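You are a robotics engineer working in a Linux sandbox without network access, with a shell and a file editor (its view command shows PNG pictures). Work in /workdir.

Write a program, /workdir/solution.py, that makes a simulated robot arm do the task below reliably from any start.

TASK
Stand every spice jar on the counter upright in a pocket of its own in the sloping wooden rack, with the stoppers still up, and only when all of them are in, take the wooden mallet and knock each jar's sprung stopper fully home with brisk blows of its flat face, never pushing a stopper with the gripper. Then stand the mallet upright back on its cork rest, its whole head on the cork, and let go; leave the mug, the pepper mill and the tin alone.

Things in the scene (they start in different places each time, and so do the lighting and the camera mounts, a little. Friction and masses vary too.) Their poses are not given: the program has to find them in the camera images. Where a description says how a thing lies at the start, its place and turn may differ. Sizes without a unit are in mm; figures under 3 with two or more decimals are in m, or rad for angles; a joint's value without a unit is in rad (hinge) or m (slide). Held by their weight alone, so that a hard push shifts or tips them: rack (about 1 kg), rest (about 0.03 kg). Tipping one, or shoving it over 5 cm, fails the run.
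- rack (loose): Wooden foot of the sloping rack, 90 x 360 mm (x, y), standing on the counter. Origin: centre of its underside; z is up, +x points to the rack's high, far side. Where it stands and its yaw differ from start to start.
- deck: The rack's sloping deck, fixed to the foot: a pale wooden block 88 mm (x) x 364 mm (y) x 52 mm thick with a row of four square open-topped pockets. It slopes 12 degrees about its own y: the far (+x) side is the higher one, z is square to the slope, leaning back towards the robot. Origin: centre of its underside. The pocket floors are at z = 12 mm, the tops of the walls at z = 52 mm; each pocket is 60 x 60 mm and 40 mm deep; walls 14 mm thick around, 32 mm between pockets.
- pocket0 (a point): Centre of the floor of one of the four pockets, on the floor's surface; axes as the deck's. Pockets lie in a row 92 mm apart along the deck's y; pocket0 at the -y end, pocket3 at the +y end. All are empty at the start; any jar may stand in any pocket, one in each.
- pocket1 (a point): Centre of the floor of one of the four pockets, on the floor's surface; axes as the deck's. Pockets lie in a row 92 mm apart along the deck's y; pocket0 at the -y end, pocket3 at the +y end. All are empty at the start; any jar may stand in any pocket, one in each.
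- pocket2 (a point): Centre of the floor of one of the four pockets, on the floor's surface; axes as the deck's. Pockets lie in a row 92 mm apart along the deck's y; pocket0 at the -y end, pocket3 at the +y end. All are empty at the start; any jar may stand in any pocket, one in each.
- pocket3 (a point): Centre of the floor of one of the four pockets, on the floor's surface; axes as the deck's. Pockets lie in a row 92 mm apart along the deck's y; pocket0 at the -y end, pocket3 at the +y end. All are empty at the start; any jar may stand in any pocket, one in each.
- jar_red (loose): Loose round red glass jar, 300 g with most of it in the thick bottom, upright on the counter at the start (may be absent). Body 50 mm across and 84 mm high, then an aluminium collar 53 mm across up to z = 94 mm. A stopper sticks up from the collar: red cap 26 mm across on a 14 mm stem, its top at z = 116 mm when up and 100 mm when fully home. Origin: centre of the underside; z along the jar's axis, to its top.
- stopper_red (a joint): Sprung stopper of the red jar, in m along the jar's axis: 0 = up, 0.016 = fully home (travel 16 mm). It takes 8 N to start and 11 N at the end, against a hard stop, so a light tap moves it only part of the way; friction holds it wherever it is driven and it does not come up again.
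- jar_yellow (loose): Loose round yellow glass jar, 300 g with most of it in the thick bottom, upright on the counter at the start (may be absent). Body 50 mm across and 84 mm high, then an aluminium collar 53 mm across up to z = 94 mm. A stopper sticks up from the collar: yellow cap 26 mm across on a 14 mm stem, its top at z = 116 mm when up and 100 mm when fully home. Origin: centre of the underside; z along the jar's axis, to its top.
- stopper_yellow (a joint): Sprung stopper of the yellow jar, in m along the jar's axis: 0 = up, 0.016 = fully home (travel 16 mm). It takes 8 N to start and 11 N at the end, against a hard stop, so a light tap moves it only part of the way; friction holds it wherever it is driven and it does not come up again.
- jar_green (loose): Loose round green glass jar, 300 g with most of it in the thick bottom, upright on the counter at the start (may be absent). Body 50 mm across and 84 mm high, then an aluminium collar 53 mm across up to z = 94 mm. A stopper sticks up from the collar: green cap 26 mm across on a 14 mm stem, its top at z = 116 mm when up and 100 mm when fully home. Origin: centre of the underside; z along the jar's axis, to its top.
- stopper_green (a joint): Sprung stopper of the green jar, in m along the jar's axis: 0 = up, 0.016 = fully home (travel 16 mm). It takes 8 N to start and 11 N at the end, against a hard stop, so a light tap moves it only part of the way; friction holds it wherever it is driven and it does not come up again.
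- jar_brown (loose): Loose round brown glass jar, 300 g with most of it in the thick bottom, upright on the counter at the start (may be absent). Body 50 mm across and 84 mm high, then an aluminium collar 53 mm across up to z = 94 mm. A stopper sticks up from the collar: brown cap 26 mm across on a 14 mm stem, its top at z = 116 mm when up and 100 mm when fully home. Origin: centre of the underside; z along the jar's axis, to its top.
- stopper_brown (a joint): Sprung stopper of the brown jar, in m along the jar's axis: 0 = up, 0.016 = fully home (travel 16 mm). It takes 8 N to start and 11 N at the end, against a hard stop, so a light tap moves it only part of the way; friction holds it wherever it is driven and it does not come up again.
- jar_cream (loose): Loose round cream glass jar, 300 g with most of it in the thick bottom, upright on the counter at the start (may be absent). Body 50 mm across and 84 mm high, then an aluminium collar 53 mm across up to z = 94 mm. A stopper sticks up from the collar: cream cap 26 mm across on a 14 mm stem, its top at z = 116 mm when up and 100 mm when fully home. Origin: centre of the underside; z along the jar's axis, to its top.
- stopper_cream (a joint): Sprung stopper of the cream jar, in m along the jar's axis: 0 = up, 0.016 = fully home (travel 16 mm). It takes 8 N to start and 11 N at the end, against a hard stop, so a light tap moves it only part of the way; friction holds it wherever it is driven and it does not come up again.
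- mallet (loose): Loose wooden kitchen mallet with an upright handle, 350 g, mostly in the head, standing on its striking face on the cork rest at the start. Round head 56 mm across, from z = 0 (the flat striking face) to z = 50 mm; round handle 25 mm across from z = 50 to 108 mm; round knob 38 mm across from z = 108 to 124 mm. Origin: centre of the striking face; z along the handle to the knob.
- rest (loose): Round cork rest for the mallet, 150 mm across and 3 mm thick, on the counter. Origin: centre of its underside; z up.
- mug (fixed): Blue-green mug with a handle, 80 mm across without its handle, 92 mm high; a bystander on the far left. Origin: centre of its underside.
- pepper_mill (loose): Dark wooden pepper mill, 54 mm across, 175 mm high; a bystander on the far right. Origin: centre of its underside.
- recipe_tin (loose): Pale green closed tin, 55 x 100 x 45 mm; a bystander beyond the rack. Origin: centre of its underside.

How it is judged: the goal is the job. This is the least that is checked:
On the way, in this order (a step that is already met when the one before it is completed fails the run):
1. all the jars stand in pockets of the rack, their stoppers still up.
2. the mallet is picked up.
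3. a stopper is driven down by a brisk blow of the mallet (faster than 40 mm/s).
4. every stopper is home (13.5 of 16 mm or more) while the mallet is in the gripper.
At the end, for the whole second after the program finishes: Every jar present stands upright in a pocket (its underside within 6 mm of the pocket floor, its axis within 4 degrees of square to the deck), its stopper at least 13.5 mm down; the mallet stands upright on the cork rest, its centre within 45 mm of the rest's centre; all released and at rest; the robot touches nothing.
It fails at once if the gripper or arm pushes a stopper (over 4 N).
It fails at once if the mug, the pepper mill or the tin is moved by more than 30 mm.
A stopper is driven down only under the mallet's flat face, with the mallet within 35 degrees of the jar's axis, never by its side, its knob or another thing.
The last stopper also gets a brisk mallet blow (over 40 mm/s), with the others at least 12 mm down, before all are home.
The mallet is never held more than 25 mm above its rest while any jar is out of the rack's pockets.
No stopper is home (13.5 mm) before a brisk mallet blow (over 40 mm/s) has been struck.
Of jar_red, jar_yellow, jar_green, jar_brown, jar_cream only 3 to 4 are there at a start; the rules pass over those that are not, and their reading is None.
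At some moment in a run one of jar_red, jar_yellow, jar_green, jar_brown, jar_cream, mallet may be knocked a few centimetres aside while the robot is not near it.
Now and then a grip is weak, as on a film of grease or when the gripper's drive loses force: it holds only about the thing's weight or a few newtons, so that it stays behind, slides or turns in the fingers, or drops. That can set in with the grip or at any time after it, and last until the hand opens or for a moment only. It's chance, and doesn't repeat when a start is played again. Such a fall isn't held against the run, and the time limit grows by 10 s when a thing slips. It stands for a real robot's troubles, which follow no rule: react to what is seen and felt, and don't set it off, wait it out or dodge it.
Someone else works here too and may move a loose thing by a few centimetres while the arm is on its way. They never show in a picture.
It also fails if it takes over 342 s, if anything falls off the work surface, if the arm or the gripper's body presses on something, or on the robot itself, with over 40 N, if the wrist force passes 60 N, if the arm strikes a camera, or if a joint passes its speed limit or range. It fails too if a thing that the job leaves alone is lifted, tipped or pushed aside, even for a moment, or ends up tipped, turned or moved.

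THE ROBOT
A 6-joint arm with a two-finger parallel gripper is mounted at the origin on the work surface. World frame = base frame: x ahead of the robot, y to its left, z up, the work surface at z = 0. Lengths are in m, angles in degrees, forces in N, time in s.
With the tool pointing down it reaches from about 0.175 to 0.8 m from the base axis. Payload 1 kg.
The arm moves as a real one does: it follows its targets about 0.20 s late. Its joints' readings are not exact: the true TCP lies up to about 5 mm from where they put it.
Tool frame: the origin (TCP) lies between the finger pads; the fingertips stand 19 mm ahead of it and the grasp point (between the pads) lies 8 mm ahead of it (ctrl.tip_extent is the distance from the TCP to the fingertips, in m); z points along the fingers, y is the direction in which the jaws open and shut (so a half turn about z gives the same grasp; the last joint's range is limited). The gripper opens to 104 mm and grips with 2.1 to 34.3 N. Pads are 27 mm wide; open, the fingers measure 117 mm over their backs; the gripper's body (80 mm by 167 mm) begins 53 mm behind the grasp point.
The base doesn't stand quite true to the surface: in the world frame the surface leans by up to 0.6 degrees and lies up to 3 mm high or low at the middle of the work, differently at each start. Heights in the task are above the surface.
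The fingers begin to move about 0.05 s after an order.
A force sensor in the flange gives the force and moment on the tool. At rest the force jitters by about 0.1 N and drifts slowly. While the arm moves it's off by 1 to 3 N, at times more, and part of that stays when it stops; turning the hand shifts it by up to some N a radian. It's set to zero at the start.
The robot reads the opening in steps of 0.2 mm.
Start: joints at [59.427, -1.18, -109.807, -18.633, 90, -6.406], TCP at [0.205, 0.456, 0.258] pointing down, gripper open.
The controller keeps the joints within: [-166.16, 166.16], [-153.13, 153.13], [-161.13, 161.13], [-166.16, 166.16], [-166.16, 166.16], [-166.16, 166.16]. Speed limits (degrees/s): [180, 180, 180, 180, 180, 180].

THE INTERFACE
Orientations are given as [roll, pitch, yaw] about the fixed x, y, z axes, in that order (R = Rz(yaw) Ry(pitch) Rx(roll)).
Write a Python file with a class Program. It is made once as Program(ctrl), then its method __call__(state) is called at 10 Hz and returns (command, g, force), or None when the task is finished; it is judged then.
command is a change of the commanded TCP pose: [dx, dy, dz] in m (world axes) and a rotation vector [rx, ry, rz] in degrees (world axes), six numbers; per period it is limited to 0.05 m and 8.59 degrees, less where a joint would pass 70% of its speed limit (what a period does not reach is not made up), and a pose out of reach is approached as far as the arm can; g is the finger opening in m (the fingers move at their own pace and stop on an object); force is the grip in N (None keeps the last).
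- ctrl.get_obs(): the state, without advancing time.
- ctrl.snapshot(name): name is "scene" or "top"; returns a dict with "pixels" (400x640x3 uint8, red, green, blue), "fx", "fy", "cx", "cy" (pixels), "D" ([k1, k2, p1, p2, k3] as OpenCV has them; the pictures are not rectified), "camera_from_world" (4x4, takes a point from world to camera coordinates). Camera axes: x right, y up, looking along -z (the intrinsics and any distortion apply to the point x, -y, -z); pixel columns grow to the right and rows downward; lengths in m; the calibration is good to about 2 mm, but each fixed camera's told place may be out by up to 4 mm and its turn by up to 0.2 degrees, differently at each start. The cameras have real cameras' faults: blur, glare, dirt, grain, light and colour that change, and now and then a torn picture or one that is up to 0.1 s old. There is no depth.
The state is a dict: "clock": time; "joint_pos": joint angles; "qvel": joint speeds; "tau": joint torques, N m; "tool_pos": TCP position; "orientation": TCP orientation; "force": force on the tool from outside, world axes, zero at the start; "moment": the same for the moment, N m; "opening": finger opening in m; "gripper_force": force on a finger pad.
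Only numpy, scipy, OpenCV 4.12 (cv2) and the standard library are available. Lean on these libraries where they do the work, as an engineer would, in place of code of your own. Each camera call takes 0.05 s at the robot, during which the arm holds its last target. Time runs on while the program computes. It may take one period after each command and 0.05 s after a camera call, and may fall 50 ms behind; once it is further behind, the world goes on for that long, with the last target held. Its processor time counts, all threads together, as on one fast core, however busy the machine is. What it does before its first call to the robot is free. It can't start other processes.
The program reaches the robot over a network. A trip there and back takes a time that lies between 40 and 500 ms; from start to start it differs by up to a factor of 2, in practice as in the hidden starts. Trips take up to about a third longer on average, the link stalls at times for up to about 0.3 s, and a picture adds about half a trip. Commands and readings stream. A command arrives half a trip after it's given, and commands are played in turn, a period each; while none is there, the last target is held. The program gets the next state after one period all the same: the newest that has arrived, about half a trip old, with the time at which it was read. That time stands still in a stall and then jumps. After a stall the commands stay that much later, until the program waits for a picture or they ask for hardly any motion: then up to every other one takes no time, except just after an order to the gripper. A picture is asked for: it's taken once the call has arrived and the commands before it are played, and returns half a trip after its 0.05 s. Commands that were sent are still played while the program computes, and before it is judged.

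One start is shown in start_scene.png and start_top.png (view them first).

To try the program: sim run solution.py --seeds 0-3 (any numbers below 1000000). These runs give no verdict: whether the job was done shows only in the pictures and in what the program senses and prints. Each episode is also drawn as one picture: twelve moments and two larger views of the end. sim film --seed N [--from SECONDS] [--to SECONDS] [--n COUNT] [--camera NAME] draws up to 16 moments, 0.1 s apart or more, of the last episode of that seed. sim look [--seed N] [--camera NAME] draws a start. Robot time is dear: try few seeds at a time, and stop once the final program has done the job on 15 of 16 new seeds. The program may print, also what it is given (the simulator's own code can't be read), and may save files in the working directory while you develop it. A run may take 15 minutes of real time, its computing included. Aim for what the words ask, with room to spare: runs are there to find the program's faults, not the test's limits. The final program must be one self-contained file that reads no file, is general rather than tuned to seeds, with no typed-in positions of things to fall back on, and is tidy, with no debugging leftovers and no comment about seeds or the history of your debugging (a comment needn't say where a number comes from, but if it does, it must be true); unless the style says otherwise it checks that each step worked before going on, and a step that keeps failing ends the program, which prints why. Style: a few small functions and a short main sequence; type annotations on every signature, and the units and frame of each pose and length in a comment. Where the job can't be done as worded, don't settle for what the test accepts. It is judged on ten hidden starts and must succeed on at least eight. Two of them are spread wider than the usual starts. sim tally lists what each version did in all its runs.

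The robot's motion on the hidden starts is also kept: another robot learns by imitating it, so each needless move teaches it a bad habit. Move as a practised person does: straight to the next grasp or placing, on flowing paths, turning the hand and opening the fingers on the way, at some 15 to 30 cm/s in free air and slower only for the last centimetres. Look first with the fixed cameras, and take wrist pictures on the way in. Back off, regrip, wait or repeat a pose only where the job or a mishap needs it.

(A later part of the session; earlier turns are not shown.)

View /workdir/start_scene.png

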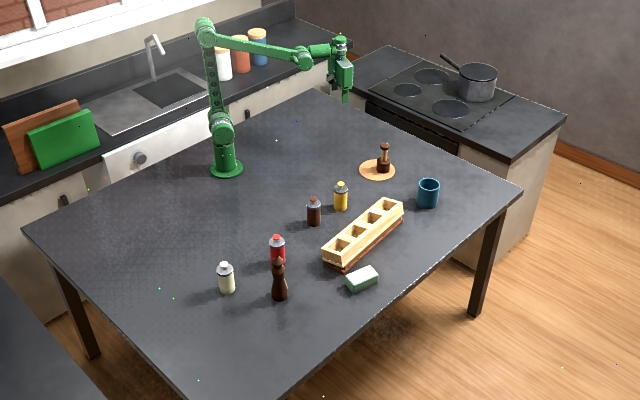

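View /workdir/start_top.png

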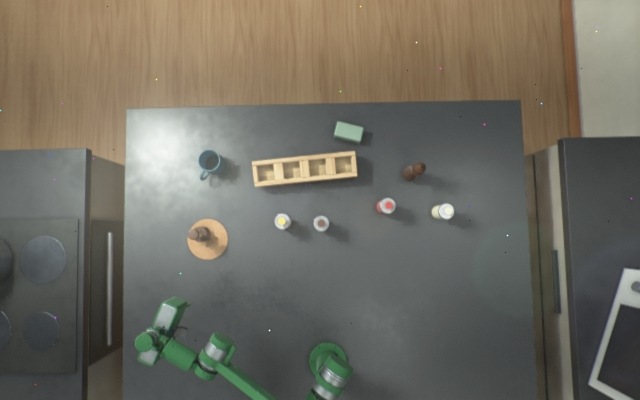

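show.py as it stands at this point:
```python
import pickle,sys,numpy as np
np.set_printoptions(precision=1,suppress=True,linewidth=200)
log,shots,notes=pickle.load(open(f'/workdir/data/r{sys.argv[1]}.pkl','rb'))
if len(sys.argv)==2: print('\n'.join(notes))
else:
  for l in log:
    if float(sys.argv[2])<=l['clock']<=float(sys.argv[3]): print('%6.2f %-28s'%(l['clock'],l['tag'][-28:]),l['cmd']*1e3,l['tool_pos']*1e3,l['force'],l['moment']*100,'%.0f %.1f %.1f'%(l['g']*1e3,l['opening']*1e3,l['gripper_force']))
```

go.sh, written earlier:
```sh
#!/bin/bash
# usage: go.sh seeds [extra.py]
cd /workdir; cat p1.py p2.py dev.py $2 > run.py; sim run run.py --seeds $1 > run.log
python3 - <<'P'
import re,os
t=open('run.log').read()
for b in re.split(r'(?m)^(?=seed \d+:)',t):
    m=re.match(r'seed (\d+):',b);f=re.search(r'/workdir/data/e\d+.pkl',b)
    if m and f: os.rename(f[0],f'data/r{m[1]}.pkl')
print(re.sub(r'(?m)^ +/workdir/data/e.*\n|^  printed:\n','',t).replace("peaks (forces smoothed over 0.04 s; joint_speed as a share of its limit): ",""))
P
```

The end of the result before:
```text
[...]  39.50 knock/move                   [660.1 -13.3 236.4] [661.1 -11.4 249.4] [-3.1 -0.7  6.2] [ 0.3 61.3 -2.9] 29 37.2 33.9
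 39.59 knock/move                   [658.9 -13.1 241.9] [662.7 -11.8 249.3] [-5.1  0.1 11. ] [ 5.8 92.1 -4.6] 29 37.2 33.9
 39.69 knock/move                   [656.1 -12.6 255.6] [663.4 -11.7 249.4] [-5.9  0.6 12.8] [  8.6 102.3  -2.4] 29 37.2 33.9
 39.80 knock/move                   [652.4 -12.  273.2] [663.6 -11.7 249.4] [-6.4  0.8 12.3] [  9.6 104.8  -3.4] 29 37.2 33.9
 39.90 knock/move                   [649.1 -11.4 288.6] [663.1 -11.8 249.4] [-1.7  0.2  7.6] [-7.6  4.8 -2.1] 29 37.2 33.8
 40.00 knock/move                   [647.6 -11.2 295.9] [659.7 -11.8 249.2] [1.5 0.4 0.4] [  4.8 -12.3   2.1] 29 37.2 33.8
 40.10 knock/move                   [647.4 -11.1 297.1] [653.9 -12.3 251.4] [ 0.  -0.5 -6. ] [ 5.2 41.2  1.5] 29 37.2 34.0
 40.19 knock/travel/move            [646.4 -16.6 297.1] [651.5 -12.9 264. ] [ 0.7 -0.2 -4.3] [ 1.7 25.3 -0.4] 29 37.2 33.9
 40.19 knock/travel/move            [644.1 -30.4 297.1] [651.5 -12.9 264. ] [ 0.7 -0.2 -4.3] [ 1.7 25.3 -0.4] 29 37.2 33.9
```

```bash
cd /workdir; time ./go.sh 5-12; for s in 5 6 7 8 9 10 11 12; do echo "== $s"; python3 show.py $s | grep -E 'lower|blow|seated|False|find' | cut -c1-200; done
```

```text
seed 5: ran (8.68 s, 0.9 s of it while the program computed)
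  {'wrist_N': 3.35, 'joint_speed': 0.55}
    Mishap the load slipped out of the fingers 5.6
seed 6: ran (30.33 s, 0.91 s of it while the program computed)
  {'wrist_N': 12.59, 'joint_speed': 0.36}; upsets: ['jar_red knocked at 25.2 s']
    Mishap a jar is not seated in its pocket 26.775
seed 7: ran (44.28 s, 0.93 s of it while the program computed)
  {'wrist_N': 15.21, 'joint_speed': 0.36}; upsets: ['jar_brown knocked at 33.3 s']
seed 8: ran (62.57 s, 0.96 s of it while the program computed)
  {'wrist_N': 19.73, 'joint_speed': 0.3}; upsets: ['jar_cream knocked at 19.1 s', 'jar_red was moved 16 mm at 28.9 s']
seed 9: ran (31.43 s, 0.92 s of it while the program computed)
  {'wrist_N': 8.65, 'joint_speed': 0.29}; upsets: ['jar_red was moved 22 mm at 3.4 s']
    Mishap a jar is not seated in its pocket 28.1
seed 10: ran (44.81 s, 0.87 s of it while the program computed)
  {'wrist_N': 17.18, 'joint_speed': 0.26}; upsets: ['jar_yellow knocked at 17.9 s']
seed 11: ran (14.66 s, 0.87 s of it while the program computed)
  {'wrist_N': 9.0, 'joint_speed': 0.47}
    Mishap the jar does not go into its pocket 11.5417
seed 12: ran (19.3 s, 0.85 s of it while the program computed)
  {'wrist_N': 14.64, 'joint_speed': 0.42}; upsets: ['jar_brown knocked at 16.7 s']
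    Mishap the jar does not go into its pocket 16.2
seed 5 drawn, picture: /workdir/pics/film_33_5.png
seed 6 drawn, picture: /workdir/pics/film_33_6.png
seed 7 drawn, picture: /workdir/pics/film_33_7.png
seed 8 drawn, picture: /workdir/pics/film_33_8.png
seed 9 drawn, picture: /workdir/pics/film_33_9.png
seed 10 drawn, picture: /workdir/pics/film_33_10.png
seed 11 drawn, picture: /workdir/pics/film_33_11.png
seed 12 drawn, picture: /workdir/pics/film_33_12.png
8 run

== 5
0.0 find 1 (0.075, 0.0, 0.003) [(0.62, array([0.482, 0.379, 0.002]))]
0.0 find 1 (0.04, 0.0, 0.092) [(0.48, array([ 0.653,  0.376, -0.001]))]
0.0 find 3 (0.025, 0.0, 0.084) [(0.71, array([ 0.469, -0.156, -0.003])), (0.71, array([ 0.428, -0.257, -0.004])), (0.63, array([ 0.425,  0.123, -0.003])), (0.52, array([ 0.437,  0.245, -0.002]))]
0.0 find 3 (0.028, 0.0, 0.05) [(0.48, array([0.484, 0.372, 0.003]))]
0.0 find 4 (0.026, 0.0, 0.045) [(0.23, array([ 0.468,  0.148, -0.004]))]
== 6
0.0 find 1 (0.075, 0.0, 0.003) [(0.77, array([ 0.554,  0.405, -0.004]))]
0.0 find 1 (0.04, 0.0, 0.092) [(0.66, array([ 0.73 ,  0.35 , -0.002]))]
0.0 find 3 (0.025, 0.0, 0.084) [(0.82, array([ 0.515, -0.301,  0.002])), (0.74, array([ 0.443, -0.035,  0.002])), (0.69, array([ 0.425, -0.155,  0.003])), (0.33, array([ 0.735, -0.339, -0.001]))]
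0.0 find 3 (0.028, 0.0, 0.05) [(0.46, array([0.557, 0.42 , 0.004]))]
0.0 find 4 (0.026, 0.0, 0.045) [(0.34, array([ 0.736, -0.338, -0.004]))]
9.4 lower [ 1.039 -1.432  5.276] [-5.508 -0.309  5.615]
16.9 lower [ 0.849 -1.28   2.948] [-6.041  1.815  7.686]
23.8 lower [-0.075  0.855  9.265] [-5.442  2.182  6.202]
26.8 seated 0 [0.72, 0.43] [-3.  4.  2.]
26.8 seated 1 [0.64, 0.21] [-3.33 -1.   -1.  ]
26.8 seated 2 [0.75, 0.24] [-0.67 -2.67  1.  ]
== 7
0.0 find 1 (0.075, 0.0, 0.003) [(0.8, array([0.404, 0.375, 0.001]))]
0.0 find 1 (0.04, 0.0, 0.092) [(0.66, array([ 0.683,  0.39 , -0.002]))]
0.0 find 3 (0.025, 0.0, 0.084) [(0.75, array([0.454, 0.037, 0.002])), (0.74, array([ 0.463, -0.169,  0.002])), (0.73, array([0.469, 0.2  , 0.002])), (0.36, array([ 0.658, -0.369, -0.003]))]
0.0 find 3 (0.028, 0.0, 0.05) [(0.56, array([0.381, 0.385, 0.003]))]
0.0 find 4 (0.026, 0.0, 0.045) [(0.37, array([ 0.657, -0.367, -0.004]))]
8.4 lower [ 1.566 -1.471  2.806] [-2.482 -0.022  4.301]
15.1 lower [ 1.465 -1.489  3.357] [-5.48   0.862  7.869]
22.2 lower [ 0.602 -0.786  3.851] [-4.734  1.792  4.883]
25.2 seated 0 [0.89, 0.43] [ 3.   -0.67  0.  ]
25.2 seated 2 [0.83, 0.48] [ 1.67 -2.    1.  ]
25.2 seated 3 [0.82, 0.47] [ 0.67 -3.    4.  ]
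30.9 blow 3 [ 0.     0.422  0.922  2.015  1.643  0.843 11.402 11.205 15.181 16.765 16.792 17.191 15.213  5.85   0.004  0.583  0.611]
33.2 blow 2 [ 0.    -0.75  -0.713  0.307  0.908 -1.186  8.042  9.358 12.285 15.999 17.469 17.39  15.733  4.212 -2.424 -0.788 -0.583]
35.9 blow 0 [ 0.    -0.259 -0.191  0.523  0.385 -0.756  7.673  9.44  15.067 14.001 14.029 14.503 14.642  5.65  -1.635 -1.517  0.474]
37.4 blow 0 [ 0.    -1.609 -0.67  -0.134  1.155 -1.975 -0.331  6.351 14.855 16.857 17.458 17.888 16.737  7.556 -2.053 -1.597 -0.396]
41.6 lower [ 1.753 -0.098 -1.181] [-3.084 -0.663  4.972]
== 8
0.0 find 1 (0.075, 0.0, 0.003) [(0.57, array([0.502, 0.444, 0.002]))]
0.0 find 1 (0.04, 0.0, 0.092) [(0.63, array([ 0.685,  0.362, -0.001]))]
0.0 find 3 (0.025, 0.0, 0.084) [(0.83, array([ 0.476, -0.006,  0.002])), (0.81, array([ 0.476, -0.446,  0.002])), (0.78, array([ 0.369, -0.225,  0.002])), (0.69, array([ 0.401, -0.143,  0.002]))]
0.0 find 3 (0.028, 0.0, 0.05) [(0.6, array([0.495, 0.421, 0.001]))]
0.0 find 4 (0.026, 0.0, 0.045) [(0.36, array([ 0.676, -0.35 , -0.004]))]
9.5 lower [1.033 0.775 1.768] [-1.201  0.081  1.812]
17.6 lower [0.184 0.708 1.623] [-0.965 -0.211  1.228]
26.0 lower [0.812 1.358 1.282] [-1.592 -0.641  3.583]
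35.6 lower [1.325 0.772 2.77 ] [-0.537 -0.523  2.607]
38.2 seated 0 [0.94, 0.5] [5.   0.33 1.  ]
38.2 seated 1 [0.88, 0.55] [2.   0.33 2.  ]
38.2 seated 2 [0.89, 0.53] [1.67 4.33 4.  ]
38.2 seated 3 [0.75, 0.36] [ 0.33 -2.33  0.  ]
43.7 blow 3 [ 0.     0.485  0.41   1.479  1.536  0.584  9.632 10.876 16.673 14.353 14.593 15.311 14.761  5.919 -1.6   -1.478  0.871]
45.3 blow 3 [ 0.    -0.111  0.354 -0.622  2.387  0.384 -0.305  4.24  15.579 16.94  18.094 18.379 17.262  8.494 -1.102 -1.141 -1.175]
47.6 blow 2 [ 0.    -0.61  -0.793 -0.118  0.995 -1.243  8.468 10.039 10.572 13.66  14.556 15.12  14.762  3.901 -2.124 -1.259 -1.106]
49.2 blow 2 [ 0.     1.033  0.998  0.612  2.171  0.901  0.934  6.439 20.445 21.993 22.491 23.119 22.185  9.547 -0.52  -1.026  0.238]
51.5 blow 1 [ 0.     1.924  0.65   1.934  1.855  2.572  9.81  11.108 16.988 17.277 16.978 17.406 16.561  7.063 -0.71  -0.552  1.51 ]
53.8 blow 0 [ 0.     0.027  0.709  1.035  1.027 -0.244  8.524  9.283 11.707 14.108 14.052 13.816 13.908  6.479 -0.761 -0.858 -0.711]
55.4 blow 0 [ 0.    -0.656  1.23   0.532  1.835  0.161  0.556  6.373 16.957 18.14  18.663 19.039 18.596 10.084 -0.314  0.049  1.328]
59.8 lower [ 1.527  0.563 -4.396] [ 0.51  -1.318  4.187]
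== 9
0.0 find 1 (0.075, 0.0, 0.003) [(0.79, array([0.469, 0.414, 0.   ]))]
0.0 find 1 (0.04, 0.0, 0.092) [(0.55, array([ 0.696,  0.437, -0.002]))]
0.0 find 3 (0.025, 0.0, 0.084) [(0.75, array([0.525, 0.07 , 0.   ])), (0.71, array([ 0.369, -0.411,  0.002])), (0.65, array([ 0.495, -0.181,  0.002])), (0.19, array([ 0.623,  0.436, -0.001]))]
0.0 find 3 (0.028, 0.0, 0.05) [(0.51, array([0.489, 0.43 , 0.004]))]
0.0 find 4 (0.026, 0.0, 0.045) [(0.3, array([ 0.668, -0.332, -0.004]))]
9.4 lower [1.873 0.893 0.197] [-3.146  0.301  1.507]
16.5 lower [1.393 0.868 1.383] [-2.8    1.436  1.363]
25.1 lower [2.082 0.504 0.501] [-5.098  1.956  4.334]
28.1 seated 0 [0.78, 0.26] [2.33 2.33 1.  ]
28.1 seated 1 [0.48, 0.4] [3.67 3.   1.  ]
28.1 seated 2 [0.62, 0.25] [ 2.67 -1.34  4.  ]
== 10
0.0 find 1 (0.075, 0.0, 0.003) [(0.84, array([0.588, 0.319, 0.001]))]
0.0 find 1 (0.04, 0.0, 0.092) [(0.65, array([ 0.718,  0.39 , -0.002]))]
0.0 find 3 (0.025, 0.0, 0.084) [(0.82, array([0.54 , 0.02 , 0.002])), (0.76, array([ 0.462, -0.394, -0.001])), (0.72, array([0.459, 0.119, 0.001])), (0.35, array([ 0.646, -0.343,  0.004]))]
0.0 find 3 (0.028, 0.0, 0.05) [(0.54, array([0.582, 0.341, 0.004]))]
0.0 find 4 (0.026, 0.0, 0.045) [(0.35, array([ 0.651, -0.345, -0.004]))]
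9.0 lower [ 0.538 -1.642  0.049] [-1.906 -0.632 -0.508]
15.4 lower [1.287 0.095 1.782] [-3.098 -0.059  1.855]
23.5 lower [1.865 0.532 0.036] [-4.095 -0.221  2.972]
26.2 seated 0 [0.94, 0.4] [5.33 1.33 2.  ]
26.2 seated 2 [0.95, 0.49] [ 2.   -0.33  2.  ]
26.2 seated 3 [0.71, 0.29] [ 3.67 -4.    4.  ]
31.6 blow 3 [ 0.    -0.052  0.035  1.106  0.167  0.781  9.142 10.816 16.993 18.614 18.352 18.73  18.741  9.175 -0.17  -0.388 -0.256]
33.9 blow 2 [ 0.     0.681  0.65   1.538  1.844  1.844  7.626 10.108 11.727 17.827 19.631 20.413 18.85  16.334  4.228 -1.314 -0.472]
36.5 blow 0 [ 0.    -0.176 -1.129  0.283  0.963 -0.134 -0.218  9.931  9.789 13.747 15.077 15.642 15.467 13.17   4.453 -2.545 -1.342]
38.1 blow 0 [ 0.     1.34   0.882  1.692  2.674  1.4    1.186  0.683 18.581 19.348 20.424 20.318 20.059 16.963  7.376 -1.434  0.805]
42.1 lower [ 1.762 -0.301 -0.312] [-2.355 -1.879  4.44 ]
== 11
0.0 find 1 (0.075, 0.0, 0.003) [(0.79, array([0.496, 0.357, 0.002]))]
0.0 find 1 (0.04, 0.0, 0.092) [(0.54, array([ 0.672,  0.383, -0.004]))]
0.0 find 3 (0.025, 0.0, 0.084) [(0.8, array([ 0.399, -0.318,  0.   ])), (0.76, array([ 0.497, -0.434,  0.002])), (0.7, array([ 0.429,  0.225, -0.001])), (0.67, array([ 0.425,  0.036, -0.001]))]
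0.0 find 3 (0.028, 0.0, 0.05) [(0.4, array([0.487, 0.349, 0.001]))]
0.0 find 4 (0.026, 0.0, 0.045) [(0.27, array([0.417, 0.169, 0.002]))]
11.4 lower [-5.57   1.281 39.67 ] [-3.75  -0.998  1.079]
== 12
0.0 find 1 (0.075, 0.0, 0.003) [(0.88, array([ 0.498,  0.399, -0.004]))]
0.0 find 1 (0.04, 0.0, 0.092) [(0.6, array([ 0.643,  0.391, -0.001]))]
0.0 find 3 (0.025, 0.0, 0.084) [(0.75, array([ 0.577, -0.193,  0.002])), (0.74, array([ 0.479,  0.186, -0.004])), (0.66, array([ 0.532,  0.026, -0.002])), (0.32, array([0.478, 0.351, 0.   ]))]
0.0 find 3 (0.028, 0.0, 0.05) [(0.5, array([ 0.496,  0.38 , -0.003]))]
0.0 find 4 (0.026, 0.0, 0.045) [(0.2, array([0.441, 0.15 , 0.003]))]
8.9 lower [ 0.53  -0.139 -1.477] [-4.597 -0.641  0.779]
16.1 lower [-5.198  0.186 39.749] [-5.837 -0.353  6.945]

real	1m17.655s
user	0m0.047s
sys	0m0.007s
```

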